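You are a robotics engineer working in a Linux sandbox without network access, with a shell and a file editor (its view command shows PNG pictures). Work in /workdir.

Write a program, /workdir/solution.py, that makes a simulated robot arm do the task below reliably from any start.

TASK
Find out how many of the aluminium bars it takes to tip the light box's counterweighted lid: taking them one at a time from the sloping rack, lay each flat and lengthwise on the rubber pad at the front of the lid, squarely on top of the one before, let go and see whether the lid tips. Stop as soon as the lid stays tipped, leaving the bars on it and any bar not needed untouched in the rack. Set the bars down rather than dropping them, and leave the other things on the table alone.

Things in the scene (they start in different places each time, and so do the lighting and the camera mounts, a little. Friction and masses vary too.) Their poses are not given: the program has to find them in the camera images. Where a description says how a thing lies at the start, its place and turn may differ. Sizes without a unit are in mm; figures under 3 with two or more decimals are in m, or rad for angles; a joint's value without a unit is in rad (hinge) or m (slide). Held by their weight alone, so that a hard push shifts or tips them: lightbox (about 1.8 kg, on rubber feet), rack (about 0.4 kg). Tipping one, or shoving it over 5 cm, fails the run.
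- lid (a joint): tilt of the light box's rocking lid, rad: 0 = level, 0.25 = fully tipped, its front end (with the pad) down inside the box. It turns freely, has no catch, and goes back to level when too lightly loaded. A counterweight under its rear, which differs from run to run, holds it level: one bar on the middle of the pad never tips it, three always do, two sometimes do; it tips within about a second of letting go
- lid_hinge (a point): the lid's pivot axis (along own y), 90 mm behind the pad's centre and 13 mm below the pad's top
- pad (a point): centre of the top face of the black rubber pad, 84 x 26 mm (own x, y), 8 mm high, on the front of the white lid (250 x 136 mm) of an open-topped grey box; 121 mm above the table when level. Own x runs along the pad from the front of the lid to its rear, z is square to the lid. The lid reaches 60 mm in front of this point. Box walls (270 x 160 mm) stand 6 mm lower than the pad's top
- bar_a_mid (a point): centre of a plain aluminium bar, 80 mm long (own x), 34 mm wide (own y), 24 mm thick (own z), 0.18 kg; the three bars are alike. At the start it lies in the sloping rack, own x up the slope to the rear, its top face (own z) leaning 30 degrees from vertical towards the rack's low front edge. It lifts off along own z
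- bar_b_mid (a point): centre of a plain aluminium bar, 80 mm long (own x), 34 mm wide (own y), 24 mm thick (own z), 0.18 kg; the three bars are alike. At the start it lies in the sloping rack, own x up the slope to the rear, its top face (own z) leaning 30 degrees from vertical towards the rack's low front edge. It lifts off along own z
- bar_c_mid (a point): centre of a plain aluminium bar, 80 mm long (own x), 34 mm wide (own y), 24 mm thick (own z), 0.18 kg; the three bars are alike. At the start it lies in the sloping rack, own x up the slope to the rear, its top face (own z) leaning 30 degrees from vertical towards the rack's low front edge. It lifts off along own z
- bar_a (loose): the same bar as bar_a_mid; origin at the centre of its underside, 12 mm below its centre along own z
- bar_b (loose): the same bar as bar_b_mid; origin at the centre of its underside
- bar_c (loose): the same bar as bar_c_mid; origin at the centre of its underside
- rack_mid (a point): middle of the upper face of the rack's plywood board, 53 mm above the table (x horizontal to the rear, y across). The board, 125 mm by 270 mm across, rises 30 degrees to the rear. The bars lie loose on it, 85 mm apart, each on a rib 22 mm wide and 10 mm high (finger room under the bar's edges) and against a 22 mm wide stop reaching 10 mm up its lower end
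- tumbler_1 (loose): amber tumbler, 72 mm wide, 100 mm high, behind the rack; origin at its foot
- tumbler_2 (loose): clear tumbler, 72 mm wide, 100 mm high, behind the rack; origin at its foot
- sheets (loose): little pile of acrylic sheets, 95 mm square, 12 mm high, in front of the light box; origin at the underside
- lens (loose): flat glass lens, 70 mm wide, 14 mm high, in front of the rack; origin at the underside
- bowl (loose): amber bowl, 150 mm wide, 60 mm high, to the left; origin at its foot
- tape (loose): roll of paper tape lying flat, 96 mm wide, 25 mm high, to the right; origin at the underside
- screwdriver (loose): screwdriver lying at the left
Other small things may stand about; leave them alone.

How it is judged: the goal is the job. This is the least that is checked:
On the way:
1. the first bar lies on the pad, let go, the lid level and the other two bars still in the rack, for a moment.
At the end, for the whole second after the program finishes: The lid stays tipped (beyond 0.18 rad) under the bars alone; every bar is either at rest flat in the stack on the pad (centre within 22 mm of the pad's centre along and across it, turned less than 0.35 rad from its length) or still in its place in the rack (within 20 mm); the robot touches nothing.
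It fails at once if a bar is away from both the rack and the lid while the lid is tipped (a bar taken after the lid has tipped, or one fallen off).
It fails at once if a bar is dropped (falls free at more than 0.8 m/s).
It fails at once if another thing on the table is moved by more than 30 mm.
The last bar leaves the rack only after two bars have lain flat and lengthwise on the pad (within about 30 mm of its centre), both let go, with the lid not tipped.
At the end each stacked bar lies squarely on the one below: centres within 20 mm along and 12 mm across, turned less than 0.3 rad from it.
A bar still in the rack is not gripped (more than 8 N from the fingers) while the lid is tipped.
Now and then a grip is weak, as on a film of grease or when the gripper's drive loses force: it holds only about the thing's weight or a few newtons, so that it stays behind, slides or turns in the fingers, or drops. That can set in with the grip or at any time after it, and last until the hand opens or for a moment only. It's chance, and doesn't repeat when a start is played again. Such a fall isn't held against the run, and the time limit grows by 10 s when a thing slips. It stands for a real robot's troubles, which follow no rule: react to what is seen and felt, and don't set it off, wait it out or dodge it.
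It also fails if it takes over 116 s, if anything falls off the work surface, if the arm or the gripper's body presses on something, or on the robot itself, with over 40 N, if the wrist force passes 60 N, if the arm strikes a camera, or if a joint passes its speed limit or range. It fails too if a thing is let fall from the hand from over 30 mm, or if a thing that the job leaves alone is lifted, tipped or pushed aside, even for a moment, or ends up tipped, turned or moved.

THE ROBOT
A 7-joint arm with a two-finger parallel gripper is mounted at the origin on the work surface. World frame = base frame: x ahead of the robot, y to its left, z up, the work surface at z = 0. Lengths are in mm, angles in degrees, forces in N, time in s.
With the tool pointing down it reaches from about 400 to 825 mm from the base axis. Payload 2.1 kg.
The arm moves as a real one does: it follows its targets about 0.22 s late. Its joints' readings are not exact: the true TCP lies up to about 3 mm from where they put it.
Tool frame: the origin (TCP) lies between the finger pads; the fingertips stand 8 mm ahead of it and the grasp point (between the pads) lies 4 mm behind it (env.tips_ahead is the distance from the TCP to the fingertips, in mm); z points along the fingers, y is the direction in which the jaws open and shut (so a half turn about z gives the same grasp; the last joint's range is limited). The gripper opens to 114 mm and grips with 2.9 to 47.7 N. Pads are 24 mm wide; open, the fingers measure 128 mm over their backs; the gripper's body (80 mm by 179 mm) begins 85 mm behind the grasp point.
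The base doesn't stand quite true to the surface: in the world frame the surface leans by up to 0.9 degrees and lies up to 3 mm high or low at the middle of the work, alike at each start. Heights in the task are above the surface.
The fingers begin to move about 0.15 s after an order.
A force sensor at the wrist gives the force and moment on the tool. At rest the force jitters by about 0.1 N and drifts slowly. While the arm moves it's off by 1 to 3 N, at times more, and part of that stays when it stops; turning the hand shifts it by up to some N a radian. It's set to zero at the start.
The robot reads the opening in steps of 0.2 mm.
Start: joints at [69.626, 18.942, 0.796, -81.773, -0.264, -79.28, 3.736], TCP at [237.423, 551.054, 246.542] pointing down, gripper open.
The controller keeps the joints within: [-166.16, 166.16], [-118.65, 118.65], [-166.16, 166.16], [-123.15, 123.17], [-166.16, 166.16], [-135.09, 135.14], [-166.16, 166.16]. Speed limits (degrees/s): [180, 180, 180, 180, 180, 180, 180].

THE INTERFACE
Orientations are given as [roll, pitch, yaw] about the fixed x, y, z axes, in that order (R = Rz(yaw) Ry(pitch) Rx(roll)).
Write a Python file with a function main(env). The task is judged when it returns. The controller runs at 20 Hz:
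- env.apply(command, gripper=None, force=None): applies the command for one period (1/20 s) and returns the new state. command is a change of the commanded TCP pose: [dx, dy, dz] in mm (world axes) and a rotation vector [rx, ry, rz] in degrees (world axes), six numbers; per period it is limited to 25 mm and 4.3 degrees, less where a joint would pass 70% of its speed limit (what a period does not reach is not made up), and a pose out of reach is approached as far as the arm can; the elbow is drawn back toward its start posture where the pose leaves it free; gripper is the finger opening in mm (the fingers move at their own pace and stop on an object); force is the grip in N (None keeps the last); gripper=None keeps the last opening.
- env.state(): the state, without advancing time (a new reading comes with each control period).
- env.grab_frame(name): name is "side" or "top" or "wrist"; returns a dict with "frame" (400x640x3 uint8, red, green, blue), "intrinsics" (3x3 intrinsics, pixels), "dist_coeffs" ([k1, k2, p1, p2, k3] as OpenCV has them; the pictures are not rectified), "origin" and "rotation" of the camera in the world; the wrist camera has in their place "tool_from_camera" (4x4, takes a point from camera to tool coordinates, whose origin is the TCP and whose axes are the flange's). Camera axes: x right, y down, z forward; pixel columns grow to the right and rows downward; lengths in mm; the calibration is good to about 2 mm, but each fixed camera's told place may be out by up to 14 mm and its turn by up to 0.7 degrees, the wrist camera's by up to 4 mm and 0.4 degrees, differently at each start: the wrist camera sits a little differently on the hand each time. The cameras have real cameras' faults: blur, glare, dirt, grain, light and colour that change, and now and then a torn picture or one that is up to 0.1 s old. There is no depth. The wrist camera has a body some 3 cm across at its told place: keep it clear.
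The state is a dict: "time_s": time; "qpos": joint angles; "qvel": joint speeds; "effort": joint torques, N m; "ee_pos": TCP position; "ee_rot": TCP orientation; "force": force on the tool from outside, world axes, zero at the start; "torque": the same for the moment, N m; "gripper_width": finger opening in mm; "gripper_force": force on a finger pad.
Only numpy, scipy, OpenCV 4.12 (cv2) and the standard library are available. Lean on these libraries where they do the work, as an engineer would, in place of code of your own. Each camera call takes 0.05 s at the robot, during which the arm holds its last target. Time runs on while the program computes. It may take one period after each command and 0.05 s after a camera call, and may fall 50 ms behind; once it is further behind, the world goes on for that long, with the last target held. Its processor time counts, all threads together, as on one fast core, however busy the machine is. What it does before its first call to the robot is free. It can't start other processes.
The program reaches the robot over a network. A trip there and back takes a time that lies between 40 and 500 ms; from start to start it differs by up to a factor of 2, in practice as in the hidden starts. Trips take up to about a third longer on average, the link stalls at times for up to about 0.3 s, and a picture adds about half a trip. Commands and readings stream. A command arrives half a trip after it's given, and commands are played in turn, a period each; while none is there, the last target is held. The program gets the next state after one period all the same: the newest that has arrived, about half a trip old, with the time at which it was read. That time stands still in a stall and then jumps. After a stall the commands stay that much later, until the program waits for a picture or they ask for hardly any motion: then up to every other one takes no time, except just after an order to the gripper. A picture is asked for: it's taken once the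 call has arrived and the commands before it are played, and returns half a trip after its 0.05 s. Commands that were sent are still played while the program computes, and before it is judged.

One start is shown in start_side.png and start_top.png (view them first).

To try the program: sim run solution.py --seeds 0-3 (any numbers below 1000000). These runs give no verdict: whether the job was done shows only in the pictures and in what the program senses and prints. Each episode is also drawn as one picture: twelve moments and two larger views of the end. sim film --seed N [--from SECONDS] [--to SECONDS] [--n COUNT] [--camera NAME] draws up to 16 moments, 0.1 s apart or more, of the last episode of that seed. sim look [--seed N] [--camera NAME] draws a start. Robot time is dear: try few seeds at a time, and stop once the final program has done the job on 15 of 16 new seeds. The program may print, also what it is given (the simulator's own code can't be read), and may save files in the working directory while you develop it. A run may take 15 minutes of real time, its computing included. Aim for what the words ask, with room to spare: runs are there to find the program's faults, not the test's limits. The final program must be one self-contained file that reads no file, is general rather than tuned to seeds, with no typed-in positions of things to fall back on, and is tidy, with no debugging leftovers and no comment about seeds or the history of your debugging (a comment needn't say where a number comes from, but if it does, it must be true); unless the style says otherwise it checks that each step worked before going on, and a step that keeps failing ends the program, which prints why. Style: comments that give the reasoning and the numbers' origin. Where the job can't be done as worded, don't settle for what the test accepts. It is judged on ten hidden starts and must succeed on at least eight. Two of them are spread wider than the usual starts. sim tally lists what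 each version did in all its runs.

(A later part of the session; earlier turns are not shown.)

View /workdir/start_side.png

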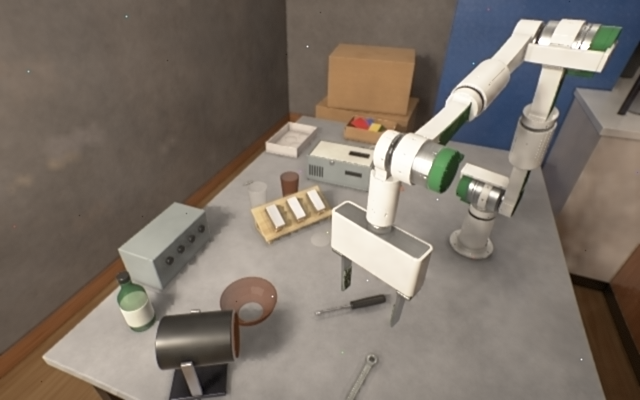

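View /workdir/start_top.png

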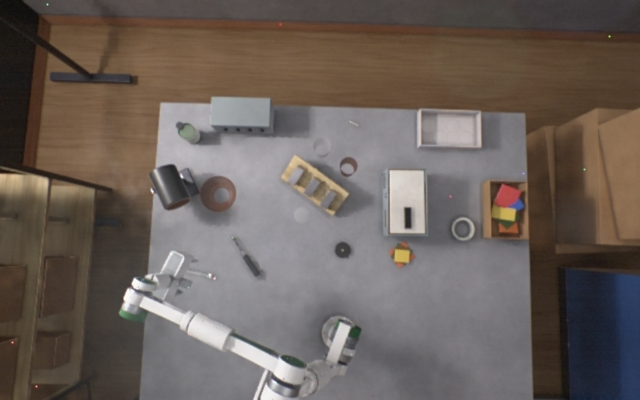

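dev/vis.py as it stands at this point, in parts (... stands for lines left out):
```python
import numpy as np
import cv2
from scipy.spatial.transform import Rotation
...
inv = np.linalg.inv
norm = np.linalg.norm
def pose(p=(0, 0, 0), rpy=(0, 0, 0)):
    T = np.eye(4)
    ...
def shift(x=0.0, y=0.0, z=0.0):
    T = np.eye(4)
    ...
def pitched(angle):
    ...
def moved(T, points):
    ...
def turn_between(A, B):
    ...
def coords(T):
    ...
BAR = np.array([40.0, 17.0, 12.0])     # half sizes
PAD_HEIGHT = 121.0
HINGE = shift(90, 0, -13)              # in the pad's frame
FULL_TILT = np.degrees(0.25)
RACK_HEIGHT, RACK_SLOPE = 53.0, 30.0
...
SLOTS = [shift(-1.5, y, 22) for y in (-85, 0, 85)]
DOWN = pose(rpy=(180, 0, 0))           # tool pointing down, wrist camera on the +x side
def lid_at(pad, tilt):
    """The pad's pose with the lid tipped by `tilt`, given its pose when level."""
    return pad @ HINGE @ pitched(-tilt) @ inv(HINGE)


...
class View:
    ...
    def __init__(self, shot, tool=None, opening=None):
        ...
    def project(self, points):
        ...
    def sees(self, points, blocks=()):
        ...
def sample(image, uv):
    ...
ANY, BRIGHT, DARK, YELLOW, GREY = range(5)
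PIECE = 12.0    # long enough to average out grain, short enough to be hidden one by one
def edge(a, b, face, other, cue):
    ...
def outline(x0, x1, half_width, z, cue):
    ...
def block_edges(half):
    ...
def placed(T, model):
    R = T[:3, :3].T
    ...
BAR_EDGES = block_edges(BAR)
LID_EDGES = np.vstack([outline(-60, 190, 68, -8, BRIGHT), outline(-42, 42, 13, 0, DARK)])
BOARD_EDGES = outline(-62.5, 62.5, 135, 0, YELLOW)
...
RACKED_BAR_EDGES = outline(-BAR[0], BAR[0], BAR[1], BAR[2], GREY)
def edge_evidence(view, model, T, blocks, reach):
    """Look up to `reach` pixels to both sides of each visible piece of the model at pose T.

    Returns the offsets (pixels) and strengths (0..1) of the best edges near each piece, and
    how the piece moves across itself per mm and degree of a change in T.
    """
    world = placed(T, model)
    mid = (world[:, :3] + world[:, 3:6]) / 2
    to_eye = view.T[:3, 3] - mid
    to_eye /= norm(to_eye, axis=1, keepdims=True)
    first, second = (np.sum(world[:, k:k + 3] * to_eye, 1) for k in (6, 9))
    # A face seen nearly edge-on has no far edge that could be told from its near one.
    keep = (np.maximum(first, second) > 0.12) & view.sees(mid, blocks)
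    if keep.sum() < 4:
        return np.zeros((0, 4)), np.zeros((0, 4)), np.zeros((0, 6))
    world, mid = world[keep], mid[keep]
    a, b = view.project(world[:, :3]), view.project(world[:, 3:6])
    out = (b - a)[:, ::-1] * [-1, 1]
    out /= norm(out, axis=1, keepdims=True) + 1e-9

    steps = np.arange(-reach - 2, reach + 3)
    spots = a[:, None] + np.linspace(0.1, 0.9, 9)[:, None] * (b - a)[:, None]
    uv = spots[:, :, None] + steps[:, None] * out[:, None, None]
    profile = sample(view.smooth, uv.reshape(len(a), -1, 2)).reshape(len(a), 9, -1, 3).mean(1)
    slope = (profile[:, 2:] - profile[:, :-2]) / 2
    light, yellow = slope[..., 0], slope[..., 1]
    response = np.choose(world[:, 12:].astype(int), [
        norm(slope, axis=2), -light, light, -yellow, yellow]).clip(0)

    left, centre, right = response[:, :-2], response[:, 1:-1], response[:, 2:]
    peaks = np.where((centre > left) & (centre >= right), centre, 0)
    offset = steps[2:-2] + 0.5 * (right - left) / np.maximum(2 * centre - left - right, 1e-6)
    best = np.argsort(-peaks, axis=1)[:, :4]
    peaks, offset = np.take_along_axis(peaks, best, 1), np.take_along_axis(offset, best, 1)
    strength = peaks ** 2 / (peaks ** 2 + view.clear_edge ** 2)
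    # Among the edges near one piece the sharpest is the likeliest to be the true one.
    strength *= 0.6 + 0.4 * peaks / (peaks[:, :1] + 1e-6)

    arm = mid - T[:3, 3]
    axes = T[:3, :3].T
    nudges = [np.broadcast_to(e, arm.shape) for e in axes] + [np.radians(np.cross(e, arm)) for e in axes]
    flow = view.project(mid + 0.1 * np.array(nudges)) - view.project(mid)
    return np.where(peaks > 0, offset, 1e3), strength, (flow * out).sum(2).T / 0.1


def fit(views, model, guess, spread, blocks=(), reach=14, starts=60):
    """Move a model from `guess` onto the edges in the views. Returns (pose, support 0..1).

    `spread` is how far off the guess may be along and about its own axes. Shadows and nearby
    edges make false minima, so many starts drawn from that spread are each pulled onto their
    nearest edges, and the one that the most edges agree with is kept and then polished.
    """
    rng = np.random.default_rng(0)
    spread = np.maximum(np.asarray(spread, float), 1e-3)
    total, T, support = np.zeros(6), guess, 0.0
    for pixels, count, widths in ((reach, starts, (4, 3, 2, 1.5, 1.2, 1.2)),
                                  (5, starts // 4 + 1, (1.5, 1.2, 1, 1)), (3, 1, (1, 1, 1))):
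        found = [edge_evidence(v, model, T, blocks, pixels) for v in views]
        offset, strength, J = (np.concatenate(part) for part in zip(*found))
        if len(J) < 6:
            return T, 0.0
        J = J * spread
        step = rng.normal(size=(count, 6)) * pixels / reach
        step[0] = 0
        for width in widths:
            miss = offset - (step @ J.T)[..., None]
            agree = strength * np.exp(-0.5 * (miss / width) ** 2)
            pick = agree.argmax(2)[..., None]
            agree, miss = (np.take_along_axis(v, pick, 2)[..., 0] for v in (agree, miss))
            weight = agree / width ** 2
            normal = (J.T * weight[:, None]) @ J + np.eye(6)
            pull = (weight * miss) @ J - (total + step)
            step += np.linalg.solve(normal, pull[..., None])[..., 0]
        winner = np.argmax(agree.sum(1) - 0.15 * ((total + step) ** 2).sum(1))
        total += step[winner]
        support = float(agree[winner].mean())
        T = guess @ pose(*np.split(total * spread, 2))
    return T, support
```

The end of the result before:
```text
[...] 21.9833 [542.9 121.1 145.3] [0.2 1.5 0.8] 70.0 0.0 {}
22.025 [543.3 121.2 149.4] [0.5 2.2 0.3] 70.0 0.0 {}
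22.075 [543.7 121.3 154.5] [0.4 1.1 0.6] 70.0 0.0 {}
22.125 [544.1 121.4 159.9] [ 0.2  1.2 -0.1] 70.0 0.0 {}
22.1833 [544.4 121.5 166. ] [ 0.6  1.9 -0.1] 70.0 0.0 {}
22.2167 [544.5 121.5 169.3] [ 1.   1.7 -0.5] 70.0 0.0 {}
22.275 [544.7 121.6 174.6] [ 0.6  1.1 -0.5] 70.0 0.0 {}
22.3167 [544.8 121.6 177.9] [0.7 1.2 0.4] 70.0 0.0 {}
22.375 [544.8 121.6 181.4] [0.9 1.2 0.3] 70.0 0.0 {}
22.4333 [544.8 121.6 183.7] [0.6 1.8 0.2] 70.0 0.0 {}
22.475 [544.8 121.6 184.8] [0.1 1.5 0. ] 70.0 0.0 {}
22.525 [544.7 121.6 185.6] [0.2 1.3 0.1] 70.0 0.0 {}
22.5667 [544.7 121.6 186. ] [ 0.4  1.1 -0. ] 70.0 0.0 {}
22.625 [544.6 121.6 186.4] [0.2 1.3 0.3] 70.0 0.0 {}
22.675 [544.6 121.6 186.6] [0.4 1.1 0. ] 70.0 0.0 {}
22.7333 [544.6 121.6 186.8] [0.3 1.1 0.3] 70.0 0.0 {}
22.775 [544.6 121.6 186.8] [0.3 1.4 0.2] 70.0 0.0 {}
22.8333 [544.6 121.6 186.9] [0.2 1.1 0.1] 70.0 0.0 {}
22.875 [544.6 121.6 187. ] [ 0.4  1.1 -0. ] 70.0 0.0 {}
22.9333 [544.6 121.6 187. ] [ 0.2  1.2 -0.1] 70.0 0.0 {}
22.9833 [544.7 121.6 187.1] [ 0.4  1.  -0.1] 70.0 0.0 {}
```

```bash
cd /workdir; cat > solution.py <<'E'
"""Stack aluminium bars on the light box's lid, one at a time, until the lid stays tipped.

The top camera gives rough places for the box and the rack. Everything that has to be exact is
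measured with the wrist camera, by fitting the things' known edges to its pictures. The bar in
the hand and the pad are measured in the same picture, so the errors of the camera's mount and
of the joint readings cancel. A bar that slips is set back, or found again, and gripped anew.

Poses are 4x4 matrices, in mm; angles are in degrees. A bar's pose is that of its centre.
"""
import itertools

import cv2
import numpy as np
from scipy.spatial.transform import Rotation

cv2.setNumThreads(1)    # all threads count towards the program's time, so more gain nothing
inv = np.linalg.inv
norm = np.linalg.norm


class GiveUp(Exception):
    """The job cannot go on; the message says why."""


class BarAstray(Exception):
    """The bar in hand is not where it should be; it is to be looked for around `near`."""

    def __init__(self, why, near):
        super().__init__(why)
        self.near = near[:3, 3].copy()


# ---------------------------------------------------------------- geometry

def pose(p=(0, 0, 0), rpy=(0, 0, 0)):
    T = np.eye(4)
    T[:3, :3] = Rotation.from_euler("xyz", rpy, degrees=True).as_matrix()
    T[:3, 3] = p
    return T


def shift(x=0.0, y=0.0, z=0.0):
    T = np.eye(4)
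    T[:3, 3] = x, y, z
    return T


def pitched(angle):
    return pose(rpy=(0, angle, 0))


def moved(T, points):
    return np.asarray(points, float) @ T[:3, :3].T + T[:3, 3]


def difference(A, B):
    """Displacement and rotation vector, both in world axes, that take pose A to pose B."""
    turn = Rotation.from_matrix(B[:3, :3] @ A[:3, :3].T).as_rotvec(degrees=True)
    return np.r_[B[:3, 3] - A[:3, 3], turn]


def changed(T, delta):
    """The inverse of `difference`."""
    T = shift(*delta[:3]) @ T
    T[:3, :3] = Rotation.from_rotvec(delta[3:], degrees=True).as_matrix() @ T[:3, :3]
    return T


def heading(T):
    return np.degrees(np.arctan2(T[1, 0], T[0, 0]))


def angle_between(a, b):
    return np.degrees(np.arccos(np.clip(np.dot(a, b), -1, 1)))


def inside(points, blocks, margin=0.0):
    """Whether any point is within `margin` of any block, a block being (pose, half sizes)."""
    return any((abs(moved(inv(T), points)) < np.add(half, margin)).all(1).any() for T, half in blocks)


def lattice(xs, ys, zs):
    return np.array(list(itertools.product(xs, ys, zs)), float)


# Sizes from the task description.
BAR = np.array([40.0, 17.0, 12.0])      # half sizes
PAD_HEIGHT = 121.0
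HINGE = shift(90, 0, -13)               # in the pad's frame
FULL_TILT = np.degrees(0.25)
TIPPED = np.degrees(0.18)
RACK_HEIGHT, RACK_SLOPE = 53.0, 30.0
# Bar centres on the board: 85 mm apart, a 10 mm rib and half a bar high. Their place along the
# slope is not in the description; it was measured in wrist pictures.
SLOTS = [shift(-1.5, y, 22) for y in (-85, 0, 85)]
# The half turns that leave a bar looking the same.
BAR_FLIPS = [np.diag([*signs, 1.0]) for signs in ((1, 1, 1), (-1, -1, 1), (1, -1, -1), (-1, 1, -1))]
DOWN = pose(rpy=(180, 0, 0))            # tool pointing down, wrist camera on the +x side


def lid_at(pad, tilt):
    """The pad's pose with the lid tipped by `tilt`, given its pose when level."""
    return pad @ HINGE @ pitched(-tilt) @ inv(HINGE)


def upright(bar):
    """The same bar, described with its x and z as near as can be to the frame's own."""
    return max((bar @ flip for flip in BAR_FLIPS), key=lambda T: T[0, 0] + T[2, 2])


# ---------------------------------------------------------------- pictures

class View:
    """A picture and its camera's pose; a wrist picture needs the hand's pose and opening."""

    def __init__(self, shot, tool=None, opening=None):
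        self.K = np.asarray(shot["intrinsics"], float)
        self.dist = np.asarray(shot["dist_coeffs"], float)
        self.tool = tool
        self.fingers = []
        if tool is None:
            self.T = pose(shot["origin"], shot["rotation"])
        else:
            self.T = tool @ np.asarray(shot["tool_from_camera"], float)
            # Blocks a little larger than the fingers, to leave out whatever those hide.
            self.fingers = [(tool @ shift(0, side * (opening / 2 + 4), -45), np.array([16, 8, 56]))
                            for side in (-1, 1)]
        # Channels: brightness, yellowness, redness. Yellowness tells plywood from the grey bars
        # and table under any lighting.
        mix = np.float32([[1 / 3, 1 / 3, 1 / 3], [0.6, 0.6, -1.2], [0.6, -0.6, 0]])
        self.image = cv2.GaussianBlur(cv2.transform(shot["frame"].astype(np.float32), mix), (0, 0), 0.7)
        # The slope (grey levels per pixel) that counts as a clear edge scales with the exposure.
        self.clear_edge = 1.0 + 0.015 * float(self.image[..., 0].mean())

    def project(self, points):
        """Pixels of world points. cv2.projectPoints also works out Jacobians: too slow in bulk."""
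        c = moved(inv(self.T), points)
        xy = np.clip(c[..., :2] / np.maximum(c[..., 2:], 1.0), -1.2, 1.2)
        x, y = xy[..., 0], xy[..., 1]
        k1, k2, p1, p2, k3 = self.dist
        r2 = x * x + y * y
        gain = 1 + r2 * (k1 + r2 * (k2 + r2 * k3))
        u = x * gain + 2 * p1 * x * y + p2 * (r2 + 2 * x * x)
        v = y * gain + p1 * (r2 + 2 * y * y) + 2 * p2 * x * y
        return np.stack([u, v], -1) * self.K[[0, 1], [0, 1]] + self.K[:2, 2]

    def sees(self, points, blocks=()):
        """Which points are in the picture and behind neither a finger nor one of the blocks."""
        uv = self.project(points)
        h, w = self.image.shape[:2]
        seen = (uv[..., 0] > 3) & (uv[..., 0] < w - 4) & (uv[..., 1] > 3) & (uv[..., 1] < h - 4)
        for T, half in [*self.fingers, *blocks]:
            eye = moved(inv(T), self.T[:3, 3])
            ray = moved(inv(T), points) - eye + 1e-9
            a, b = (-half - eye) / ray, (half - eye) / ray
            enter, leave = np.minimum(a, b).max(-1), np.maximum(a, b).min(-1)
            seen &= ~((enter < leave) & (enter < 1) & (leave > 0))
        return seen

    def sample(self, uv):
        uv = uv.astype(np.float32)
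        return cv2.remap(self.image, uv[..., 0], uv[..., 1], cv2.INTER_LINEAR,
                         borderMode=cv2.BORDER_REPLICATE)

    def plan(self, plane, xs, ys):
        """The picture redrawn on a grid in `plane`, where things have their true size."""
        X, Y = np.meshgrid(xs, ys, indexing="ij")
        return self.sample(self.project(moved(plane, np.stack([X, Y, 0 * X], -1))))


# ---------------------------------------------------------------- rough poses: template search

def best_peaks(scores, count, apart):
    """Indices (yaw, row, column) of the highest scores that lie `apart` cells from each other."""
    scores = np.array(scores)
    for _ in range(count):
        k, i, j = np.unravel_index(scores.argmax(), scores.shape)
        yield k, i, j
        scores[:, max(i - apart, 0):i + apart, max(j - apart, 0):j + apart] = -np.inf


def turned_grid(half, cell, yaw):
    """Coordinates, in a frame turned by `yaw`, of the cells of a square template."""
    X, Y = np.mgrid[-half:half + 1, -half:half + 1] * cell
    c, s = np.cos(np.radians(yaw)), np.sin(np.radians(yaw))
    return c * X + s * Y, c * Y - s * X


def match(view, channel, height, template, centre, span, yaws, count):
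    """The `count` best (x, y, yaw) of a template within `span` of `centre`, at `height`.

    The score is a normalised correlation, so exposure and glare matter little.
    """
    cell, half = 4.0, 44    # about a pixel of the top camera; the rack's half diagonal in cells
    xs, ys = (c + np.arange(-s - half * cell, s + half * cell, cell) for c, s in zip(centre, span))
    plan = view.plan(shift(z=height), xs, ys)[..., channel]
    plan = plan - plan.mean()
    scores = []
    for yaw in yaws:
        high, mask = (a.astype(np.float32) for a in template(*turned_grid(half, cell, yaw)))
        shape = cv2.GaussianBlur(high, (0, 0), 0.8)
        shape = (shape - np.average(shape, weights=mask)) * mask
        product = cv2.matchTemplate(plan, shape / norm(shape), cv2.TM_CCORR)
        mean, square = (cv2.matchTemplate(a, mask / mask.sum(), cv2.TM_CCORR) for a in (plan, plan ** 2))
        # The added variance keeps featureless areas from scoring on their grain.
        scores.append(product / np.sqrt(mask.sum() * (np.maximum(square - mean ** 2, 0) + 4)))
    return [(xs[i + half], ys[j + half], yaws[k]) for k, i, j in best_peaks(scores, count, 25)]


def box_guesses(view, *search):
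    """Poses for the pad: a dark strip on the front half of the white lid."""
    def template(x, y):
        return (abs(x) > 42) | (abs(y) > 13), (x > -56) & (x < 120) & (abs(y) < 62)
    return [pose((x, y, PAD_HEIGHT), (0, 0, yaw))
            for x, y, yaw in match(view, 0, PAD_HEIGHT, template, *search)]


def rack_guesses(view, *search):
    """Poses for the rack: a yellow board, foreshortened, with grey bars on it and grey around."""
    def template(x, y):
        board = (abs(x) < 54) & (abs(y) < 135)
        bars = (abs(x + 12) < 36) & (abs((y + 42.5) % 85 - 42.5) < 17) & (abs(y) < 110)
        return board & ~bars, (abs(x) < 74) & (abs(y) < 155)
    return [pose((x, y, RACK_HEIGHT), (0, -RACK_SLOPE, yaw))
            for x, y, yaw in match(view, 1, RACK_HEIGHT + 8, template, *search)]


def bar_guesses(view, ground, span, count):
    """Poses for a bar lying, wide or narrow face up, on the plane `ground` near its origin.

    A grey bar on the grey table has no telling shade, so only its outline is matched.
    """
    cell, half = 2.0, 23
    grid = np.arange(-span - half * cell, span + half * cell, cell)
    yaws = np.arange(0, 180, 6)
    guesses = []
    for roll, width, height in ((0, BAR[1], BAR[2]), (90, BAR[2], BAR[1])):
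        plan = view.plan(ground @ shift(z=2 * height), grid, grid)
        gx, gy = (cv2.Sobel(plan, cv2.CV_32F, *order, scale=1 / 8) for order in ((0, 1), (1, 0)))
        xx, xy, yy = (cv2.blur((a * b).sum(2), (3, 3)) for a, b in ((gx, gx), (gx, gy), (gy, gy)))
        total = xx + yy + view.clear_edge ** 2
        # Plywood is full of straight grain; a bar's top face is never yellow.
        wood = np.clip((plan[..., 1] - np.median(view.image[..., 1])) / (10 * view.clear_edge), 0, 1)
        scores = []
        for yaw in yaws:
            c, s = float(np.cos(np.radians(2 * yaw))), float(np.sin(np.radians(2 * yaw)))
            # +1 on a clear edge across the bar, -1 on one along it.
            across = ((xx - yy) * c + 2 * xy * s) / total
            x, y = (abs(a) for a in turned_grid(half, cell, yaw))
            ends = (abs(x - BAR[0]) < 1.5) & (y < width - 2)
            sides = (abs(y - width) < 1.5) & (x < BAR[0] - 2)
            face = (x < BAR[0] - 4) & (y < width - 4)
            outline = np.float32(0.4 * ends / ends.sum() - 0.6 * sides / sides.sum())
            scores.append(cv2.matchTemplate(across, outline, cv2.TM_CCORR)
                          - cv2.matchTemplate(wood, np.float32(0.5 * face / face.sum()), cv2.TM_CCORR))
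        guesses += [ground @ pose((grid[i + half], grid[j + half], height), (roll, 0, yaws[k]))
                    for k, i, j in best_peaks(scores, count, 5)]
    return guesses


# ---------------------------------------------------------------- exact poses: fitting edges
# A model has one row per short piece of edge: start, end, the outward normals of the two faces
# that meet there, and a cue. Pieces of an outline run anticlockwise; the cue says how the
# inside differs from the outside.
ANY, BRIGHT, DARK, YELLOW = range(4)


def edge(a, b, face, other, cue):
    """Pieces of 12 mm: long enough to average out grain, short enough to be hidden singly."""
    cuts = np.linspace(a, b, max(2, round(norm(np.subtract(b, a)) / 12)) + 1)
    return [[*p, *q, *face, *other, cue] for p, q in zip(cuts, cuts[1:])]


def slab_edges(front, rear, half_width, top, cue, thickness=0.0):
    """Outline of a slab seen from above and behind, where its rear face adds to its top."""
    a, b = (front, -half_width, top), (rear, -half_width, top)
    c, d = (rear, half_width, top), (front, half_width, top)
    up, drop = (0, 0, 1), np.array([0, 0, thickness])
    lines = (a, b), (b - drop, c - drop), (c, d), (d, a)
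    return np.array([piece for line in lines for piece in edge(*line, up, up, cue)])


def block_edges(half):
    pieces = []
    for k, su, sv in itertools.product(range(3), (-1, 1), (-1, 1)):
        along, u, v = np.roll(np.eye(3), -k, axis=0)
        mid = (su * u + sv * v) * half
        pieces += edge(mid - along * half, mid + along * half, su * u, sv * v, ANY)
    return np.array(pieces)


def placed(T, model):
    R = T[:3, :3].T
    return np.column_stack([moved(T, model[:, :3]), moved(T, model[:, 3:6]),
                            model[:, 6:9] @ R, model[:, 9:12] @ R, model[:, 12]])


# Two numbers were fitted to wrist pictures: the bars' rounded edges show 0.4 mm inside the
# sharp ones, and the board is 9 mm thick.
BAR_EDGES = block_edges(BAR - 0.4)
BOARD_EDGES = slab_edges(-62.5, 62.5, 135, 0, YELLOW, thickness=9)
LID_EDGES = np.vstack([slab_edges(-60, 190, 68, -8, BRIGHT), slab_edges(-42, 42, 13, 0, DARK, thickness=8)])
# Support (the share of a model's edges found) from which a fit is believed.
FOUND = 0.5


def edge_evidence(view, model, T, blocks, reach):
    """Look up to `reach` pixels to both sides of each visible piece of the model at pose T.

    Returns the offsets (pixels) and strengths (0..1) of the best four edges near each piece,
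    and how far the piece moves across itself per mm and degree of change in T.
    """
    world = placed(T, model)
    mid = (world[:, :3] + world[:, 3:6]) / 2
    to_eye = view.T[:3, 3] - mid
    to_eye /= norm(to_eye, axis=1, keepdims=True)
    facing = np.maximum(*(np.sum(world[:, k:k + 3] * to_eye, 1) for k in (6, 9)))
    # A face seen nearly edge-on has no far edge that could be told from its near one.
    keep = (facing > 0.12) & view.sees(mid, blocks)
    if not keep.any():
        return np.zeros((0, 4)), np.zeros((0, 4)), np.zeros((0, 6))
    world, mid = world[keep], mid[keep]
    a, b = view.project(world[:, :3]), view.project(world[:, 3:6])
    out = (b - a)[:, ::-1] * [-1, 1]
    out /= norm(out, axis=1, keepdims=True) + 1e-9

    steps = np.arange(-reach - 2, reach + 3)
    spots = a[:, None] + np.linspace(0.1, 0.9, 9)[:, None] * (b - a)[:, None]
    uv = spots[:, :, None] + steps[:, None] * out[:, None, None]
    profile = view.sample(uv.reshape(len(a), -1, 2)).reshape(len(a), 9, -1, 3).mean(1)
    slope = (profile[:, 2:] - profile[:, :-2]) / 2
    by_cue = [norm(slope, axis=2), -slope[..., 0], slope[..., 0], -slope[..., 1]]
    response = np.choose(world[:, 12:].astype(int), by_cue).clip(0)

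    # Local maxima, placed to a fraction of a pixel by a parabola through three samples.
    left, centre, right = response[:, :-2], response[:, 1:-1], response[:, 2:]
    peaks = np.where((centre > left) & (centre >= right), centre, 0)
    offset = steps[2:-2] + 0.5 * (right - left) / np.maximum(2 * centre - left - right, 1e-6)
    best = np.argsort(-peaks, axis=1)[:, :4]
    peaks, offset = np.take_along_axis(peaks, best, 1), np.take_along_axis(offset, best, 1)
    strength = peaks ** 2 / (peaks ** 2 + view.clear_edge ** 2)
    # Among the edges near one piece, the sharpest is the likeliest to be the true one.
    strength *= 0.6 + 0.4 * peaks / (peaks[:, :1] + 1e-6)

    axes, lever = T[:3, :3].T, mid - T[:3, 3]
    nudges = [e + 0 * lever for e in axes] + [np.radians(np.cross(e, lever)) for e in axes]
    flow = (view.project(mid + 0.1 * np.array(nudges)) - view.project(mid)) / 0.1
    return np.where(peaks > 0, offset, 1e3), strength, (flow * out).sum(2).T


def fit(views, model, guess, spread, blocks=(), reach=14, starts=60):
    """Move a model from `guess` onto the edges in the views. Returns (pose, support 0..1).

    `spread` is how far off the guess may be along and about its own axes. Shadows and nearby
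    edges make false minima, so many starts drawn from that spread are each pulled onto their
    nearest edges (Gauss-Newton, with the spread as a prior), and the one that most edges agree
    with is kept. Two more rounds with a shorter reach polish it.
    """
    rng = np.random.default_rng(0)
    spread = np.asarray(spread, float)
    total, T, support = np.zeros(6), guess, 0.0
    for pixels, count, widths in ((reach, starts, (4, 3, 2, 1.5, 1.2, 1.2)),
                                  (5, starts // 4 + 1, (1.5, 1.2, 1, 1)), (3, 1, (1, 1, 1))):
        evidence = [edge_evidence(view, model, T, blocks, pixels) for view in views]
        offset, strength, J = (np.concatenate(part) for part in zip(*evidence))
        if len(J) < 8 * len(views):     # mostly hidden: a few pieces would fit anything
            return T, 0.0
        J = J * spread
        step = rng.normal(size=(count, 6)) * pixels / reach
        step[0] = 0
        for width in widths:
            miss = offset - (step @ J.T)[..., None]
            agree = strength * np.exp(-0.5 * (miss / width) ** 2)
            nearest = agree.argmax(2)[..., None]
            agree, miss = (np.take_along_axis(a, nearest, 2)[..., 0] for a in (agree, miss))
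            weight = agree / width ** 2
            pull = (weight * miss) @ J - (total + step)
            step += np.linalg.solve((J.T * weight[:, None]) @ J + np.eye(6), pull[..., None])[..., 0]
        winner = np.argmax(agree.sum(1) - 0.15 * ((total + step) ** 2).sum(1))
        total += step[winner]
        support = float(agree[winner].mean())
        T = guess @ pose(*np.split(total * spread, 2))
    return T, support


def bar_in_hand(view, expected):
    """The gripped bar's pose in the tool frame, and its support.

    Flat jaws let it only slide in their plane and turn about the tool's y axis.
    """
    centre = shift(*expected[:3, 3])
    model = placed(inv(centre) @ expected, BAR_EDGES)

    def attempt(start, spread):
        T, support = fit([view], model, view.tool @ start, spread)
        return inv(view.tool) @ T @ inv(centre) @ expected, support

    held, support = attempt(centre, (2, 2, 2, 0.3, 2, 0.5))
    if support < 0.75:
        slipped = max((attempt(centre @ shift(slide, 0, sink) @ pitched(turn), (5, 2, 5, 0.3, 6, 0.5))
                       for turn in range(-75, 76, 15) for slide, sink in ((0, 0), (-6, 10), (6, 10))),
                      key=lambda result: result[1])
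        # Having many more tries, a slipped pose has to fit clearly better to be believed.
        if slipped[1] > support + 0.08:
            return slipped
    return held, support


# ---------------------------------------------------------------- the arm

PERIOD = 0.05
GRIP_FORCE = 40.0       # N; near the most there is, and harmless to solid aluminium
FINGER_ROOM = 32.0      # opening beyond the bar: 16 mm a side, in a 51 mm gap between bars
BUMP = 20.0             # N; ten times a bar's weight, a third of the wrist's limit


def reachable(tool):
    """Whether the elbow and the last joint stay well inside their ranges at this pose.

    From joint and TCP readings: the shoulder is 214 mm high, the wrist 332 mm behind the TCP,
    and the two are 926 mm apart with the arm straight and about 445 mm with it fully bent.
    """
    wrist = moved(tool, (0, 0, -332))
    twist = (heading(tool) - np.degrees(np.arctan2(wrist[1], wrist[0])) + 180) % 360 - 180
    return 475 < norm(wrist - (0, 0, 214)) < 905 and abs(twist) < 125


def hand_points(opening):
    """Points over the fingers, the gripper's body and the camera, in the tool frame."""
    backs = [side * (opening / 2 + t) for side in (-1, 1) for t in (0, 8)]
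    return np.vstack([lattice((-12, 0, 12), backs, np.linspace(8, -88, 9)),
                      lattice((-40, 0, 40), np.linspace(-90, 90, 9), (-89, -130, -170)),
                      lattice((62, 102), (-30, 10), (-150, -190))])


class Arm:
    """Commands are changes of a target that cannot be read back, so a copy of it is kept here."""

    def __init__(self, env):
        self.env = env
        self.state = env.state()
        self.target = self.tool
        self.gripped = None     # width of the bar between the fingers, if there is one

    @property
    def tool(self):
        return pose(self.state["ee_pos"], self.state["ee_rot"])

    @property
    def opening(self):
        return self.state["gripper_width"]

    def step(self, delta=(0.0,) * 6, **grip):
        self.state = self.env.apply(list(delta), **grip)
        # The fingers keep pressing, so they close at once on the place of a lost bar.
        if self.gripped and self.opening < self.gripped - 6:
            self.gripped = None
            raise BarAstray("it slipped out of the fingers", self.tool)

    def wait(self, seconds, until=lambda: False):
        for _ in range(round(seconds / PERIOD)):
            if until():
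                return True
            self.step()
        return until()

    def move(self, *goals, speed=350.0):
        """Ease through the goals, each leg starting in the last quarter of the one before.

        Returns False, having taken the pressure off, if the hand bumps into something.
        """
        origin, legs, begin = self.target, [], 0.0
        for a, b in zip((origin, *goals), goals):
            delta = difference(a, b)
            length, turn = norm(delta[:3]), norm(delta[3:])
            # An eased leg peaks at 1.5 times its mean speed. 60 degrees/s keeps the joints under
            # the controller's cap, and 700 mm/s^2 adds only 7% to the load on the grip.
            seconds = max(1.5 * length / speed, 1.5 * turn / 60, np.sqrt(6 * length / 700), 0.2)
            legs.append((begin, seconds, delta))
            begin += 0.75 * seconds
        end = max(start + seconds for start, seconds, _ in legs)
        for t in np.arange(PERIOD, end + PERIOD, PERIOD):
            T = origin
            for start, seconds, delta in legs:
                u = np.clip((t - start) / seconds, 0, 1)
                T = changed(T, delta * u * u * (3 - 2 * u))
            self.command(T)
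            if norm(self.state["force"]) > BUMP:
                retreat = difference(self.target, self.tool)
                for _ in range(6):
                    self.command(changed(self.target, retreat / 6))
                return False
        return True

    def command(self, T):
        delta, self.target = difference(self.target, T), T
        self.step(delta)

    def on_target(self, mm):
        off = difference(self.tool, self.target)
        return norm(off[:3]) < mm and norm(off[3:]) < mm / 2

    def arrive(self):
        """Wait until the readings show the target reached, making up for commands cut short."""
        for _ in range(3):
            if self.wait(2.5, lambda: self.on_target(1.8)):
                return
            goal, self.target = self.target, self.tool
            if norm(self.state["force"]) > BUMP / 2:    # held up by a contact: don't push on
                return
            self.move(goal, speed=100)
        raise GiveUp(f"the arm does not reach {self.target[:3, 3].round()}")

    def look(self):
        """A wrist picture with the arm at rest, so that a stale or torn one does no harm."""
        self.wait(0.55)     # over twice the arm's lag
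        shot = self.env.grab_frame("wrist")
        self.state = self.env.state()
        if not self.on_target(3):
            self.arrive()
            self.wait(0.2)
            shot = self.env.grab_frame("wrist")
            self.state = self.env.state()
        self.step()
        return View(shot, self.tool, self.opening)

    def open(self, width, wait=True):
        self.gripped = None
        self.step(gripper=width)
        if wait and not self.wait(3, lambda: self.opening > width - 4):
            raise GiveUp("the gripper does not open")

    def close_on(self, width):
        """Close the fingers; returns whether they now press firmly on something that wide."""
        self.step(gripper=0, force=GRIP_FORCE)
        self.wait(2, lambda: self.firm() or self.opening < width - 6)
        self.wait(0.15)
        if self.firm() and abs(self.opening - width) < 3:
            self.gripped = width
        return bool(self.gripped)

    def firm(self):
        return self.state["gripper_force"] > GRIP_FORCE / 2

    def upward_force(self):
        """The mean of a few readings, as one alone jitters by a tenth of a bar's weight."""
        readings = []
        for _ in range(4):
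            self.step()
            readings.append(self.state["force"][2])
        return np.mean(readings)


# ---------------------------------------------------------------- the job

HOVER = 35.0        # a carried bar's underside stays this far above the stack
BACK_OFF = 50.0     # the hand looks at a bar from this far before gripping it
TRIES = 5


def grip_on_bar(yaw, skew):
    """The tool's pose in the bar's frame: jaws across it (yaw 0) or on its ends (yaw 90).

    `skew` leans the hand within the plane of the jaws. The tool's axis passes just over the
    centre of mass, so that gravity hardly twists the bar, and the fingertips' lowest corners
    stay 5 mm above its underside, clear of whatever it is laid on.
    """
    tips = 5 - BAR[2] + 12 * abs(np.sin(np.radians(skew)))
    depth = (3 - tips) / np.cos(np.radians(skew))
    return pose((0, 0, 3), (0, skew, yaw)) @ shift(z=8 - depth) @ DOWN


class Job:
    def __init__(self, env):
        self.env = env
        self.arm = Arm(env)
        self.pad = self.rack = None     # the pad's pose is that with the lid level
        self.tilt = 0.0
        self.racked = []                # bars not yet taken
        self.stack = []                 # bars laid, in the pad's frame

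    # ---- what is known of the scene

    @property
    def lid(self):
        return lid_at(self.pad, self.tilt)

    @property
    def table_height(self):
        return (self.pad[2, 3] - PAD_HEIGHT + self.rack[2, 3] - RACK_HEIGHT) / 2

    def other_bars(self):
        return [(T, BAR) for T in self.racked + [self.lid @ T for T in self.stack]]

    def solids(self):
        """Blocks for everything that neither the hand nor a bar can be inside."""
        walls = [(self.pad @ shift(65, y, -63), (135, 3, 57)) for y in (-77, 77)]
        walls += [(self.pad @ shift(x, 0, -63), (3, 80, 57)) for x in (-67, 197)]
        ribs = [(self.rack @ slot @ shift(z=-17), (46, 11, 5)) for slot in SLOTS]
        # The tumblers are not located; the whole strip behind the rack is kept clear.
        tumblers = self.rack @ pitched(RACK_SLOPE) @ shift(x=150), (50, 130, 50)
        return [(shift(z=self.table_height - 100), (2000, 2000, 100)),
                (self.lid @ shift(65, 0, -38), (125, 68, 30)), (self.lid @ shift(z=-4), (42, 13, 4)),
                (self.rack @ shift(z=-15), (62.5, 135, 15)), tumblers, *walls, *ribs, *self.other_bars()]

    def next_place(self):
        """Where the next bar goes: between the pad's middle and the middle of the bar below."""
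        below = self.stack[-1] if self.stack else np.eye(4)
        height = BAR[2] * (2 * len(self.stack) + 1)
        return self.pad @ pose((*below[:2, 3] / 2, height), (0, 0, heading(below) / 2))

    def travel(self, goal, speed=350.0):
        """Go to `goal` over the top of everything: up, across, down."""
        height = max(self.next_place()[2, 3] + HOVER, goal[2, 3])
        rise, sink = max(height - self.arm.target[2, 3], 0), height - goal[2, 3]
        path = [shift(z=rise) @ self.arm.target] * bool(rise > 3) + [shift(z=sink) @ goal] * bool(sink > 3)
        if not self.arm.move(*path, goal, speed=speed):
            raise GiveUp("the hand bumped into something on its way")

    def over_lid(self, pad, height):
        """A pose that shows the lid and the stack, leaning as the hand does when it lays a bar."""
        return pad @ shift(z=height) @ pitched(15) @ DOWN

    # ---- finding the box and the rack

    def survey(self):
        arm = self.arm
        # The first move brings the arm onto the controller's target, from which it starts a few
        # mm off; once it has settled, the readings give that target.
        arm.move(shift(z=50) @ arm.target)
        top = View(self.env.grab_frame("top"))
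        arm.wait(0.8)
        arm.target = arm.tool

        self.pad, _ = self.locate("light box", top, box_guesses, LID_EDGES,
                                  lambda pad: self.over_lid(pad @ shift(x=10), 110))
        self.rack, view = self.locate("rack", top, rack_guesses, BOARD_EDGES,
                                      lambda rack: rack @ pitched(RACK_SLOPE) @ shift(-10, 0, 170) @ DOWN)
        # Nearest to the box first, so that no bar is carried over another.
        slots = sorted((self.rack @ slot for slot in SLOTS), key=lambda T: norm((T - self.pad)[:2, 3]))
        self.racked = [fit([view], BAR_EDGES, T, (1, 3, 1, 0.2, 0.2, 1))[0] for T in slots]

    def locate(self, name, top, guesser, model, viewpoint):
        """Try rough guesses until the wrist camera confirms one. Returns the pose and the view."""
        for guess in self.rough_guesses(top, guesser):
            if not reachable(viewpoint(guess)):
                continue
            self.arm.move(viewpoint(guess))
            for _ in range(2):
                view = self.arm.look()
                # The top camera's mount and turn put its guess up to about 35 mm off.
                near, = guesser(view, guess[:2, 3], (48, 48), heading(guess) + np.arange(-12, 13, 3), 1)
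                bars = [(near @ slot, BAR) for slot in SLOTS] if model is BOARD_EDGES else []
                T, support = fit([view], model, near, (5, 5, 4, 0.6, 0.6, 2), bars, reach=20, starts=120)
                if support > FOUND:
                    return T, view
        raise GiveUp(f"the {name} was not found")

    def rough_guesses(self, top, guesser):
        """From the top camera over the arm's reach; then, should glare blind it, from the wrist."""
        yaws = np.arange(-60, 61, 6)    # both things have their front towards the robot
        yield from guesser(top, (580, 0), (220, 460), yaws, 2)
        for azimuth in (25, 0, -25):
            self.arm.move(pose(rpy=(0, 0, azimuth)) @ shift(600, 0, 380) @ DOWN)
            view = self.arm.look()
            yield from guesser(view, view.tool[:2, 3], (200, 240), yaws, 1)

    # ---- taking a bar

    def choose_grip(self, bar):
        """A grip that suits both the bar as it lies and the stack. Returns (bar, grip).

        The hand leans part of the rack's 30 degrees at each end: leaning all of it at a near
        rack would fold the elbow past its limit. A bar that has fallen on its narrow side is
        held by the ends, leaning one way to take it and the other way to lay it flat.
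        """
        options = []
        for flip, yaw, skew in itertools.product(BAR_FLIPS, (0, 90, -90), range(-48, 49, 3)):
            grip = grip_on_bar(yaw, skew)
            lean = angle_between((bar @ flip @ grip)[:3, 2], (0, 0, -1))
            if lean < 50:
                options.append((abs(skew - 15) + 0.7 * lean + abs(yaw) / 2, bar @ flip, grip))
        solids = self.solids()
        for _, flipped, grip in sorted(options, key=lambda option: option[0]):
            take, lay = flipped @ grip, self.next_place() @ grip
            halfway = changed(take, difference(take, lay) / 2)
            approach = [take @ shift(z=-back) for back in (0, BACK_OFF / 2, BACK_OFF)]
            hand = hand_points(self.width(grip) + FINGER_ROOM)
            if (all(map(reachable, (*approach, shift(z=60) @ halfway, lay, shift(z=HOVER) @ lay)))
                    and not inside(np.vstack([moved(T, hand) for T in (*approach, lay)]), solids, 1.5)):
                return flipped, grip
        raise GiveUp("the bar lies where the hand cannot get at it")

    @staticmethod
    def width(grip):
        return 2 * abs(grip[:3, 1]) @ BAR

    def take(self, bar):
        """Grip the bar and lift it clear. Returns the grip and the bar's pose in the hand."""
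        arm = self.arm
        bar, grip = self.choose_grip(bar)
        width = self.width(grip)
        arm.open(width + FINGER_ROOM, wait=False)
        self.travel(bar @ grip @ shift(z=-BACK_OFF))
        seen, support = fit([arm.look()], BAR_EDGES, bar, (2, 2.5, 1.2, 0.5, 0.5, 1.5), self.other_bars())
        if support < 0.8 * FOUND:
            raise BarAstray("it is not where it was expected", bar)
        bar = seen
        if not arm.move(bar @ grip, speed=90):
            raise BarAstray("the fingers bumped into something", bar)
        arm.arrive()
        if not arm.close_on(width):
            arm.open(width + FINGER_ROOM)
            raise BarAstray("the fingers got no firm grip", bar)

        # Straight up also leads away from the rack's stop, and a bar that slips out falls back
        # where it lay. Off a tipped lid go slowly, so that the lid can follow.
        arm.move(shift(z=30) @ arm.target, speed=25 if self.tilt > 3 else 80)
        self.tilt = 0.0
        held, support = bar_in_hand(arm.look(), inv(grip))
        if support < 0.8 * FOUND:
            held = inv(grip)
        slip = difference(inv(grip), held)
        # Limits above the error of the camera's mount, which is part of what is measured here.
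        if norm(slip[[0, 2]]) > 7 or norm(slip[3:]) > 10 or not arm.firm():
            self.set_down(shift(z=1) @ bar, grip, held)
            raise BarAstray("the grip gave way, so it was set back", bar)
        return grip, held

    # ---- laying it down

    def lay(self, grip, held):
        """Carry the bar to the stack, see how it sits in the hand by now, and set it down."""
        self.travel(shift(z=HOVER) @ self.next_place() @ inv(held))
        view = self.arm.look()
        seen, support = bar_in_hand(view, held)
        if support > 0.8 * FOUND:
            held = seen
        bars = self.other_bars() + [(view.tool @ held, BAR)]
        pad, support = fit([view], LID_EDGES, self.pad, (2, 2, 2, 0.3, 0.3, 0.5), bars, reach=10)
        if support > FOUND:
            self.pad = pad
        self.set_down(self.next_place(), grip, held)

    def set_down(self, place, grip, held):
        """Lower the bar onto `place` and let go, allowing for how it sits in the hand."""
        arm = self.arm
        up = max((side * axis for axis in place[:3, :3].T for side in (-1, 1)), key=lambda axis: axis[2])
        opening = self.width(grip) + FINGER_ROOM
        # Undo any turn in the fingers. If the arm can't do all of it, stand the bar on its low
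        # edge, from which it settles flat.
        correction = difference(place @ grip, place @ inv(held))
        for share in (1, 0.7, 0.4, 0):
            tool = changed(place @ grip, share * correction)
            bar = tool @ held
            lift = (abs(up @ bar[:3, :3]) - abs(up @ place[:3, :3])) @ BAR
            tool[:3, 3] += place[:3, 3] - bar[:3, 3] + lift * up
            if reachable(tool) and not inside(moved(tool, hand_points(opening)), self.solids(), -2):
                break
        if norm(difference(arm.target, tool)[3:]) > 5:
            arm.move(shift(z=25) @ tool, speed=60)
            arm.arrive()

        # The lid may give way under a fraction of a newton, so a touch can't be relied on: go to
        # the height seen, then up to 3 mm on while the bar's weight (1.8 N) still hangs on the hand.
        hanging = arm.upward_force()
        if arm.move(tool, speed=45):
            arm.arrive()
            for _ in range(2):
                if arm.upward_force() > hanging + 0.7:
                    break
                arm.move(shift(z=-1.5) @ arm.target)
                arm.wait(0.5)
        arm.open(opening)

    # ---- checking

    def watch_lid(self):
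        """Draw back and look until the lid has come to rest. Returns the last view."""
        arm = self.arm
        height = BAR[2] * (2 * len(self.stack) + 1) + 55
        arm.move(shift(z=35) @ arm.target, self.over_lid(self.pad, height), speed=150)
        # The lid tips within about a second of letting go; the first picture comes later than
        # that, and a second one, most of a second on, has to show the same.
        before = None
        for _ in range(6):
            view = arm.look()
            tilt = self.measure_tilt(view)
            if None not in (tilt, before) and abs(tilt - before) < 1.5:
                self.tilt = tilt if tilt > 3 else 0.0
                return view
            before = tilt
        raise GiveUp("the lid's tilt could not be made out")

    def measure_tilt(self, view):
        """The lid's tilt, or None if its edges are not seen clearly."""
        model, results = placed(inv(HINGE), LID_EDGES), []
        for tilt in np.linspace(0, FULL_TILT, 6):
            lid = lid_at(self.pad, tilt)
            bars = [(lid @ T, BAR) for T in (*self.stack, inv(self.pad) @ self.next_place())]
            results.append(fit([view], model, lid @ HINGE, (1.5, 1.5, 1.5, 0.3, 1.5, 0.4), bars, 10, 20))
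        hinge, support = max(results, key=lambda result: result[1])
        relative = inv(self.pad) @ hinge
        return np.degrees(np.arcsin(relative[2, 0])) if support > FOUND else None

    def lies_squarely(self, bar):
        """Whether a bar lies on the stack within half the task's limits."""
        off = upright(inv(self.lid) @ bar)
        level = (inv(self.pad) @ self.next_place())[2, 3]
        below = self.stack[-1] if self.stack else np.eye(4)
        return (abs(off[2, 3] - level) < 7 and angle_between(off[:3, 2], (0, 0, 1)) < 8
                and (abs(off[:2, 3]) < (11, 8)).all() and (abs(off - below)[:2, 3] < (11, 6)).all()
                and abs(heading(off)) < 10 and abs(heading(off) - heading(below)) < 9)

    def search(self, near, last_known):
        """Find a stray bar on the table, the rack, the lid or the stack, from two sides."""
        arm = self.arm
        arm.move(shift(z=25) @ arm.target, speed=100)
        arm.open(114, wait=False)
        height = max(self.next_place()[2, 3] + 50, 190)
        azimuth = np.degrees(np.arctan2(near[1], near[0]))
        # Things slide off the rack towards the robot, so that side is searched second.
        for outward in (0, -90, 80):
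            centre = pose((*near[:2], 0), (0, 0, azimuth)) @ shift(x=outward)
            views = []
            for side in (-45, 45):
                viewpoint = centre @ shift(0, side, height) @ DOWN
                while not reachable(viewpoint) and norm(viewpoint[:2, 3]) < 500:
                    viewpoint = viewpoint @ shift(x=20)
                self.travel(viewpoint)
                views.append(arm.look())
            tilt = self.measure_tilt(views[-1])
            if tilt is not None:
                self.tilt = tilt if tilt > 3 else 0.0
            bar = self.stray_bar(views, centre, last_known)
            if bar is not None:
                return bar
        raise GiveUp("a bar was lost and could not be found again")

    def stray_bar(self, views, centre, last_known):
        """The best-fitting pose of a bar that is none of the known ones, or None."""
        place = self.lid @ inv(self.pad) @ self.next_place()
        guesses = [last_known, place]
        table = shift(z=self.table_height) @ centre
        for view in views:
            guesses += bar_guesses(view, table, 150, 3)
            for ground, span in ((self.rack @ shift(z=6), 130), (self.lid @ shift(40, 0, -5), 110),
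                                 (place @ shift(z=-BAR[2]), 40)):
                if norm((ground - centre)[:2, 3]) < span + 130:
                    guesses += bar_guesses(view, ground, span, 2)
        # The pad, the ribs and the other bars have much the same outline, but a bar that fitted
        # them would have its core inside something.
        solids = self.solids()
        core = lattice((-30, -15, 0, 15, 30), (-9, 0, 9), (-5, 5))
        box = self.lid @ shift(65, 0, -66), np.array([135, 80, 52])
        blocks = self.other_bars() + [box]
        results = [fit(views, BAR_EDGES, T, (5, 5, 7, 10, 10, 5), blocks)
                   for T in guesses if not inside(moved(T, core), solids, -6)]
        # A leaning bar is further from its guess than one fit can go, so the best are fitted again.
        results = sorted(results, key=lambda result: -result[1])[:8]
        results += [fit(views, BAR_EDGES, T, (5, 5, 7, 10, 10, 5), blocks, starts=150) for T, _ in results]
        results = [r for r in results if r[1] > FOUND and not inside(moved(r[0], core), solids)]
        return max(results, key=lambda result: result[1])[0] if results else None

    # ---- the whole

    def add_bar(self):
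        """Bring the next bar from the rack onto the stack and see what the lid does."""
        bar = self.racked.pop(0)
        for _ in range(TRIES):
            try:
                self.lay(*self.take(bar))
                view = self.watch_lid()
                place = self.lid @ inv(self.pad) @ self.next_place()
                bar, support = fit([view], BAR_EDGES, place, (4, 3, 1.5, 0.3, 0.5, 3))
                if support < FOUND or not self.lies_squarely(bar):
                    raise BarAstray("it is not seen lying squarely on the stack", place)
            except BarAstray as trouble:
                print(f"bar {len(self.stack) + 1}: {trouble}")
                bar = self.search(trouble.near, bar)
                if not self.lies_squarely(bar):
                    continue
                # It did land well. The lid is watched afresh, and may carry the bar along.
                on_lid = inv(self.lid) @ bar
                self.watch_lid()
                bar = self.lid @ on_lid
            self.stack.append(upright(inv(self.lid) @ bar))
            return
        raise GiveUp(f"bar {len(self.stack) + 1} was not laid in {TRIES} tries")

    def run(self):
        self.survey()
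        while self.racked:
            self.add_bar()
            print(f"{len(self.stack)} on the pad, lid at {np.radians(self.tilt):.2f} rad")
            if self.tilt > TIPPED:
                print(f"It takes {len(self.stack)} bars to tip the lid.")
                return
        raise GiveUp("the lid has not tipped under all three bars")


def main(env):
    try:
        Job(env).run()
    except GiveUp as reason:
        print(f"Stopped: {reason}.")
E
cat > dev/wrap.py <<'E'

# ---- dev harness
import pickle, sys
np.set_printoptions(precision=1,suppress=True,linewidth=170)
_main=main; _fit=fit; REC=[]; LOG=[]; SEARCH=[]; JOB=[]
def _c(T): return np.r_[T[:3,3],Rotation.from_matrix(T[:3,:3]).as_euler('xyz',degrees=True)]
def now(): return round(LOG[-1][0]['time_s'],1) if LOG else 0
def fit(views,model,guess,*a,**k):
    T,q=_fit(views,model,guess,*a,**k); who=sys._getframe(1).f_code.co_name
    if who in('locate','survey','take','lay','add_bar'): print(now(),who,round(q,2),_c(T) if who=='locate' else _c(inv(guess)@T))
    return T,q
_bih=bar_in_hand
def bar_in_hand(v,e):
    h,q=_bih(v,e); print(now(),' held',round(q,2),difference(e,h)); return h,q
def _wrapm(name,show):
    f=getattr(Job,name)
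    def g(self,*a):
        if not JOB: JOB.append(self)
        if name=='stray_bar': SEARCH.append((len(REC),a[1],a[2],self.pad,self.rack,self.tilt,list(self.racked),list(self.stack)))
        r=f(self,*a); show(self,r); return r
    setattr(Job,name,g)
_wrapm('measure_tilt',lambda s,r:print(now(),' tilt',r and round(r,1)))
_wrapm('stray_bar',lambda s,r:print(now(),' stray',None if r is None else _c(r)))
_wrapm('choose_grip',lambda s,r:print(now(),' grip',_c(r[1]@inv(DOWN))))
_uf=Arm.upward_force
def _u(self):
    r=_uf(self); print('   Fz',round(r,1),end=';'); return r
Arm.upward_force=_u
FAULT=None
def main(env):
    class E:
        state=env.state
        def apply(c,**k):
            if FAULT: k=FAULT(LOG,k)
            s=env.apply(c,**k);LOG.append((s,c,k));return s
        def grab_frame(n):
            f=env.grab_frame(n); REC.append((n,f,env.state())); return f
    try: _main(E)
    finally:
        Q=np.array([l[0]['qpos'] for l in LOG]); print('qmax',abs(Q).max(0).round())
        o=REC[0][1]['origin']; fn=f'/workdir/dev/rec/r_{abs(hash(REC[0][1]["frame"].tobytes()))%10**6}.pkl'; print(fn)
        pickle.dump(dict(views=REC,log=LOG,search=SEARCH),open(fn,'wb'))
E
mkdir -p dev/rec; cat solution.py dev/wrap.py > dev/d.py; sim run dev/d.py --seeds 9-11
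```

```text
seed 9: ran (57.53 s, 0.12 s of it while the program computed)
  peaks (forces smoothed over 0.04 s; joint_speed as a share of its limit): {'wrist_N': 5.9, 'joint_speed': 0.22}
  printed:
    6.0 locate 0.98 [ 584.5 -109.4  123.3    0.2    0.1    8.2]
    8.8 locate 0.87 [493.6 207.7  55.1  -0.  -30.   21.4]
    8.8 survey 0.66 [ 0.6 -0.4 -0.4  0.  -0.1 -0.3]
    8.8 survey 0.69 [ 0.7  2.5 -0.2 -0.  -0.   0.1]
    8.8 survey 0.79 [ 0.5 -1.5 -0.5  0.  -0.   0.1]
    8.8  grip [ 0.2  0.   3.8  0.  15.   0. ]
    11.3 take 0.76 [-0.1  1.2 -0.2  0.   0.2  0.1]
    15.0  held 0.8 [-0.5  0.5 -1.4  0.   1.1 -0.1]
    18.1  held 0.87 [ 0.3 -0.3  0.3  0.1  0.4  0.3]
    18.1 lay 0.98 [-0.1  0.2 -1.9  0.1  0.1  0. ]
       Fz -1.6;   Fz 1.0;22.7  tilt 0.0
    23.7  tilt -0.0
    23.7 add_bar 0.82 [-0.7  0.1 -0.6  0.  -0.6 -0.1]
    1 on the pad, lid at 0.00 rad
    23.7  grip [ 0.4  0.   4.3 -0.  18.  -0. ]
    27.0 take 0.77 [-0.1  1.1  0.6 -0.   0.4 -0.2]
    30.8  held 0.84 [ 2.1  0.5 -2.2  0.   1.4  0. ]
    34.1  held 0.8 [-0.  -0.4  0.9  0.   0.   0.2]
    34.1 lay 0.99 [ 0.1  0.  -0.  -0.   0.  -0. ]
       Fz -1.9;   Fz 1.5;38.7  tilt -0.0
    39.7  tilt -0.0
    39.7 add_bar 0.78 [-0.7 -0.2 -0.5 -0.  -0.5  0.1]
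    2 on the pad, lid at 0.00 rad
    39.7  grip [ 0.2  0.   3.8  0.  15.   0. ]
    43.2 take 0.77 [ 0.1  1.   0.5 -0.1  0.4 -0.3]
    47.0  held 0.81 [ 1.4  0.5 -1.9  0.   1.3  0.2]
    50.6  held 0.78 [-0.  -0.4  1.   0.  -0.   0.2]
    50.6 lay 0.99 [ 0.3 -0.1 -0.1 -0.  -0.   0. ]
       Fz -2.0;   Fz -0.2;55.0  tilt 14.4
    56.0  tilt 14.3
    56.0 add_bar 0.72 [ 1.2 -0.8  0.3  0.   0.   0.6]
    3 on the pad, lid at 0.25 rad
    It takes 3 bars to tip the lid.
    qmax [ 70.  34.  18. 118.   8.  96.  23.]
    /workdir/dev/rec/r_701844.pkl
seed 10: ran (39.62 s)
  peaks (forces smoothed over 0.04 s; joint_speed as a share of its limit): {'wrist_N': 3.02, 'joint_speed': 0.21}
  printed:
    5.0 locate 0.97 [566.4 172.8 121.4   0.4   0.3  -9.7]
    7.8 locate 0.89 [ 498.5 -184.3   52.1    0.   -29.9   -5.6]
    7.8 survey 0.85 [ 0.7 -3.1 -0.7  0.  -0.  -0.1]
    7.8 survey 0.81 [ 0.6  1.5 -0.5 -0.  -0.   0. ]
    7.8 survey 0.74 [ 0.6  1.8 -0.7  0.  -0.  -0.2]
    7.8  grip [ 0.7  0.   4.8  0.  21.  -0. ]
    10.2 take 0.88 [ 1.5 -0.   0.   0.  -0.3  0.3]
    13.8  held 0.92 [ 0.3 -3.6 -0.5 -0.   0.3 -0.1]
    16.9  held 0.86 [ 0.3  0.1  0.   0.  -0.6 -0.1]
    16.9 lay 0.98 [-0.9 -1.2 -1.2  0.   0.2 -0.2]
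       Fz -1.6;   Fz -0.4;21.3  tilt -0.0
    22.3  tilt -0.0
    22.3 add_bar 0.77 [-0.8  0.8 -0.6  0.  -0.5 -0.7]
    1 on the pad, lid at 0.00 rad
    22.3  grip [ 0.4  0.   4.3 -0.  18.  -0. ]
    25.6 take 0.86 [2.4 0.5 0.6 0.1 0.3 0.3]
    29.4  held 0.91 [-0.3 -3.7 -0.3 -0.   1.3 -0.2]
    32.8  held 0.85 [ 0.   0.1  0.7  0.  -0.5 -0.1]
    32.8 lay 0.99 [ 0.3 -0.4  0.  -0.   0.  -0. ]
       Fz -1.6;   Fz -0.2;37.1  tilt 14.5
    38.1  tilt 14.4
    38.1 add_bar 0.87 [ 0.4  0.8  2.4  0.   0.2 -0.4]
    2 on the pad, lid at 0.25 rad
    It takes 2 bars to tip the lid.
    qmax [ 70.  34.  14. 115.  13.  94.  28.]
    /workdir/dev/rec/r_100667.pkl
seed 11: ran (41.48 s, 0.07 s of it while the program computed)
  peaks (forces smoothed over 0.04 s; joint_speed as a share of its limit): {'wrist_N': 5.58, 'joint_speed': 0.18}
  printed:
    4.9 locate 0.97 [455.  193.4 123.5   0.1   0.2 -13.1]
    7.8 locate 0.87 [ 539.3 -210.3   53.4   -0.7  -30.1  -34.2]
    7.8 survey 0.82 [ 1.5  1.3 -0.9  0.   0.1  0.1]
    7.8 survey 0.82 [ 0.8 -2.  -0.4  0.  -0.  -0. ]
    7.8 survey 0.76 [ 1.3 -1.  -0.7 -0.   0.1  0.2]
    7.8  grip [ 0.2  0.   3.8  0.  15.   0. ]
    10.4 take 0.85 [ 0.3  1.1 -0.  -0.   0.3  0.3]
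    14.1  held 0.87 [-0.3  0.4 -0.5  0.   1.1 -0. ]
    17.5  held 0.9 [ 0.5 -0.2 -1.  -0.   0.4  0. ]
    17.5 lay 0.98 [ 0.1 -0.7 -1.1 -0.   0.1 -0.1]
       Fz -1.7;   Fz 4.0;22.3  tilt -0.1
    23.3  tilt -0.1
    23.3 add_bar 0.59 [-0.9 -0.2  0.8  0.   0.   0.2]
    1 on the pad, lid at 0.00 rad
    23.3  grip [ 0.2  0.   3.8  0.  15.   0. ]
    26.8 take 0.85 [ 0.7  1.1 -0.2 -0.   0.2  0.3]
    30.6  held 0.87 [-0.1  0.3 -0.5  0.   1.1 -0.1]
    34.2  held 0.81 [ 0.5 -0.1 -1.  -0.   0.5  0. ]
    34.2 lay 0.99 [-0.   0.   0.1 -0.1  0.1 -0. ]
       Fz -1.4;   Fz 1.5;38.8  tilt 14.3
    39.9  tilt 14.3
    39.9 add_bar 0.77 [ 0.6 -0.2  2.4  0.   0.3 -0.4]
    2 on the pad, lid at 0.25 rad
    It takes 2 bars to tip the lid.
    qmax [ 70.  20.  20. 111.  12.  88.  34.]
    /workdir/dev/rec/r_771175.pkl
seed 9 drawn, picture: /workdir/pics/film_9_9.png
seed 10 drawn, picture: /workdir/pics/film_9_10.png
seed 11 drawn, picture: /workdir/pics/film_9_11.png
3 run
```

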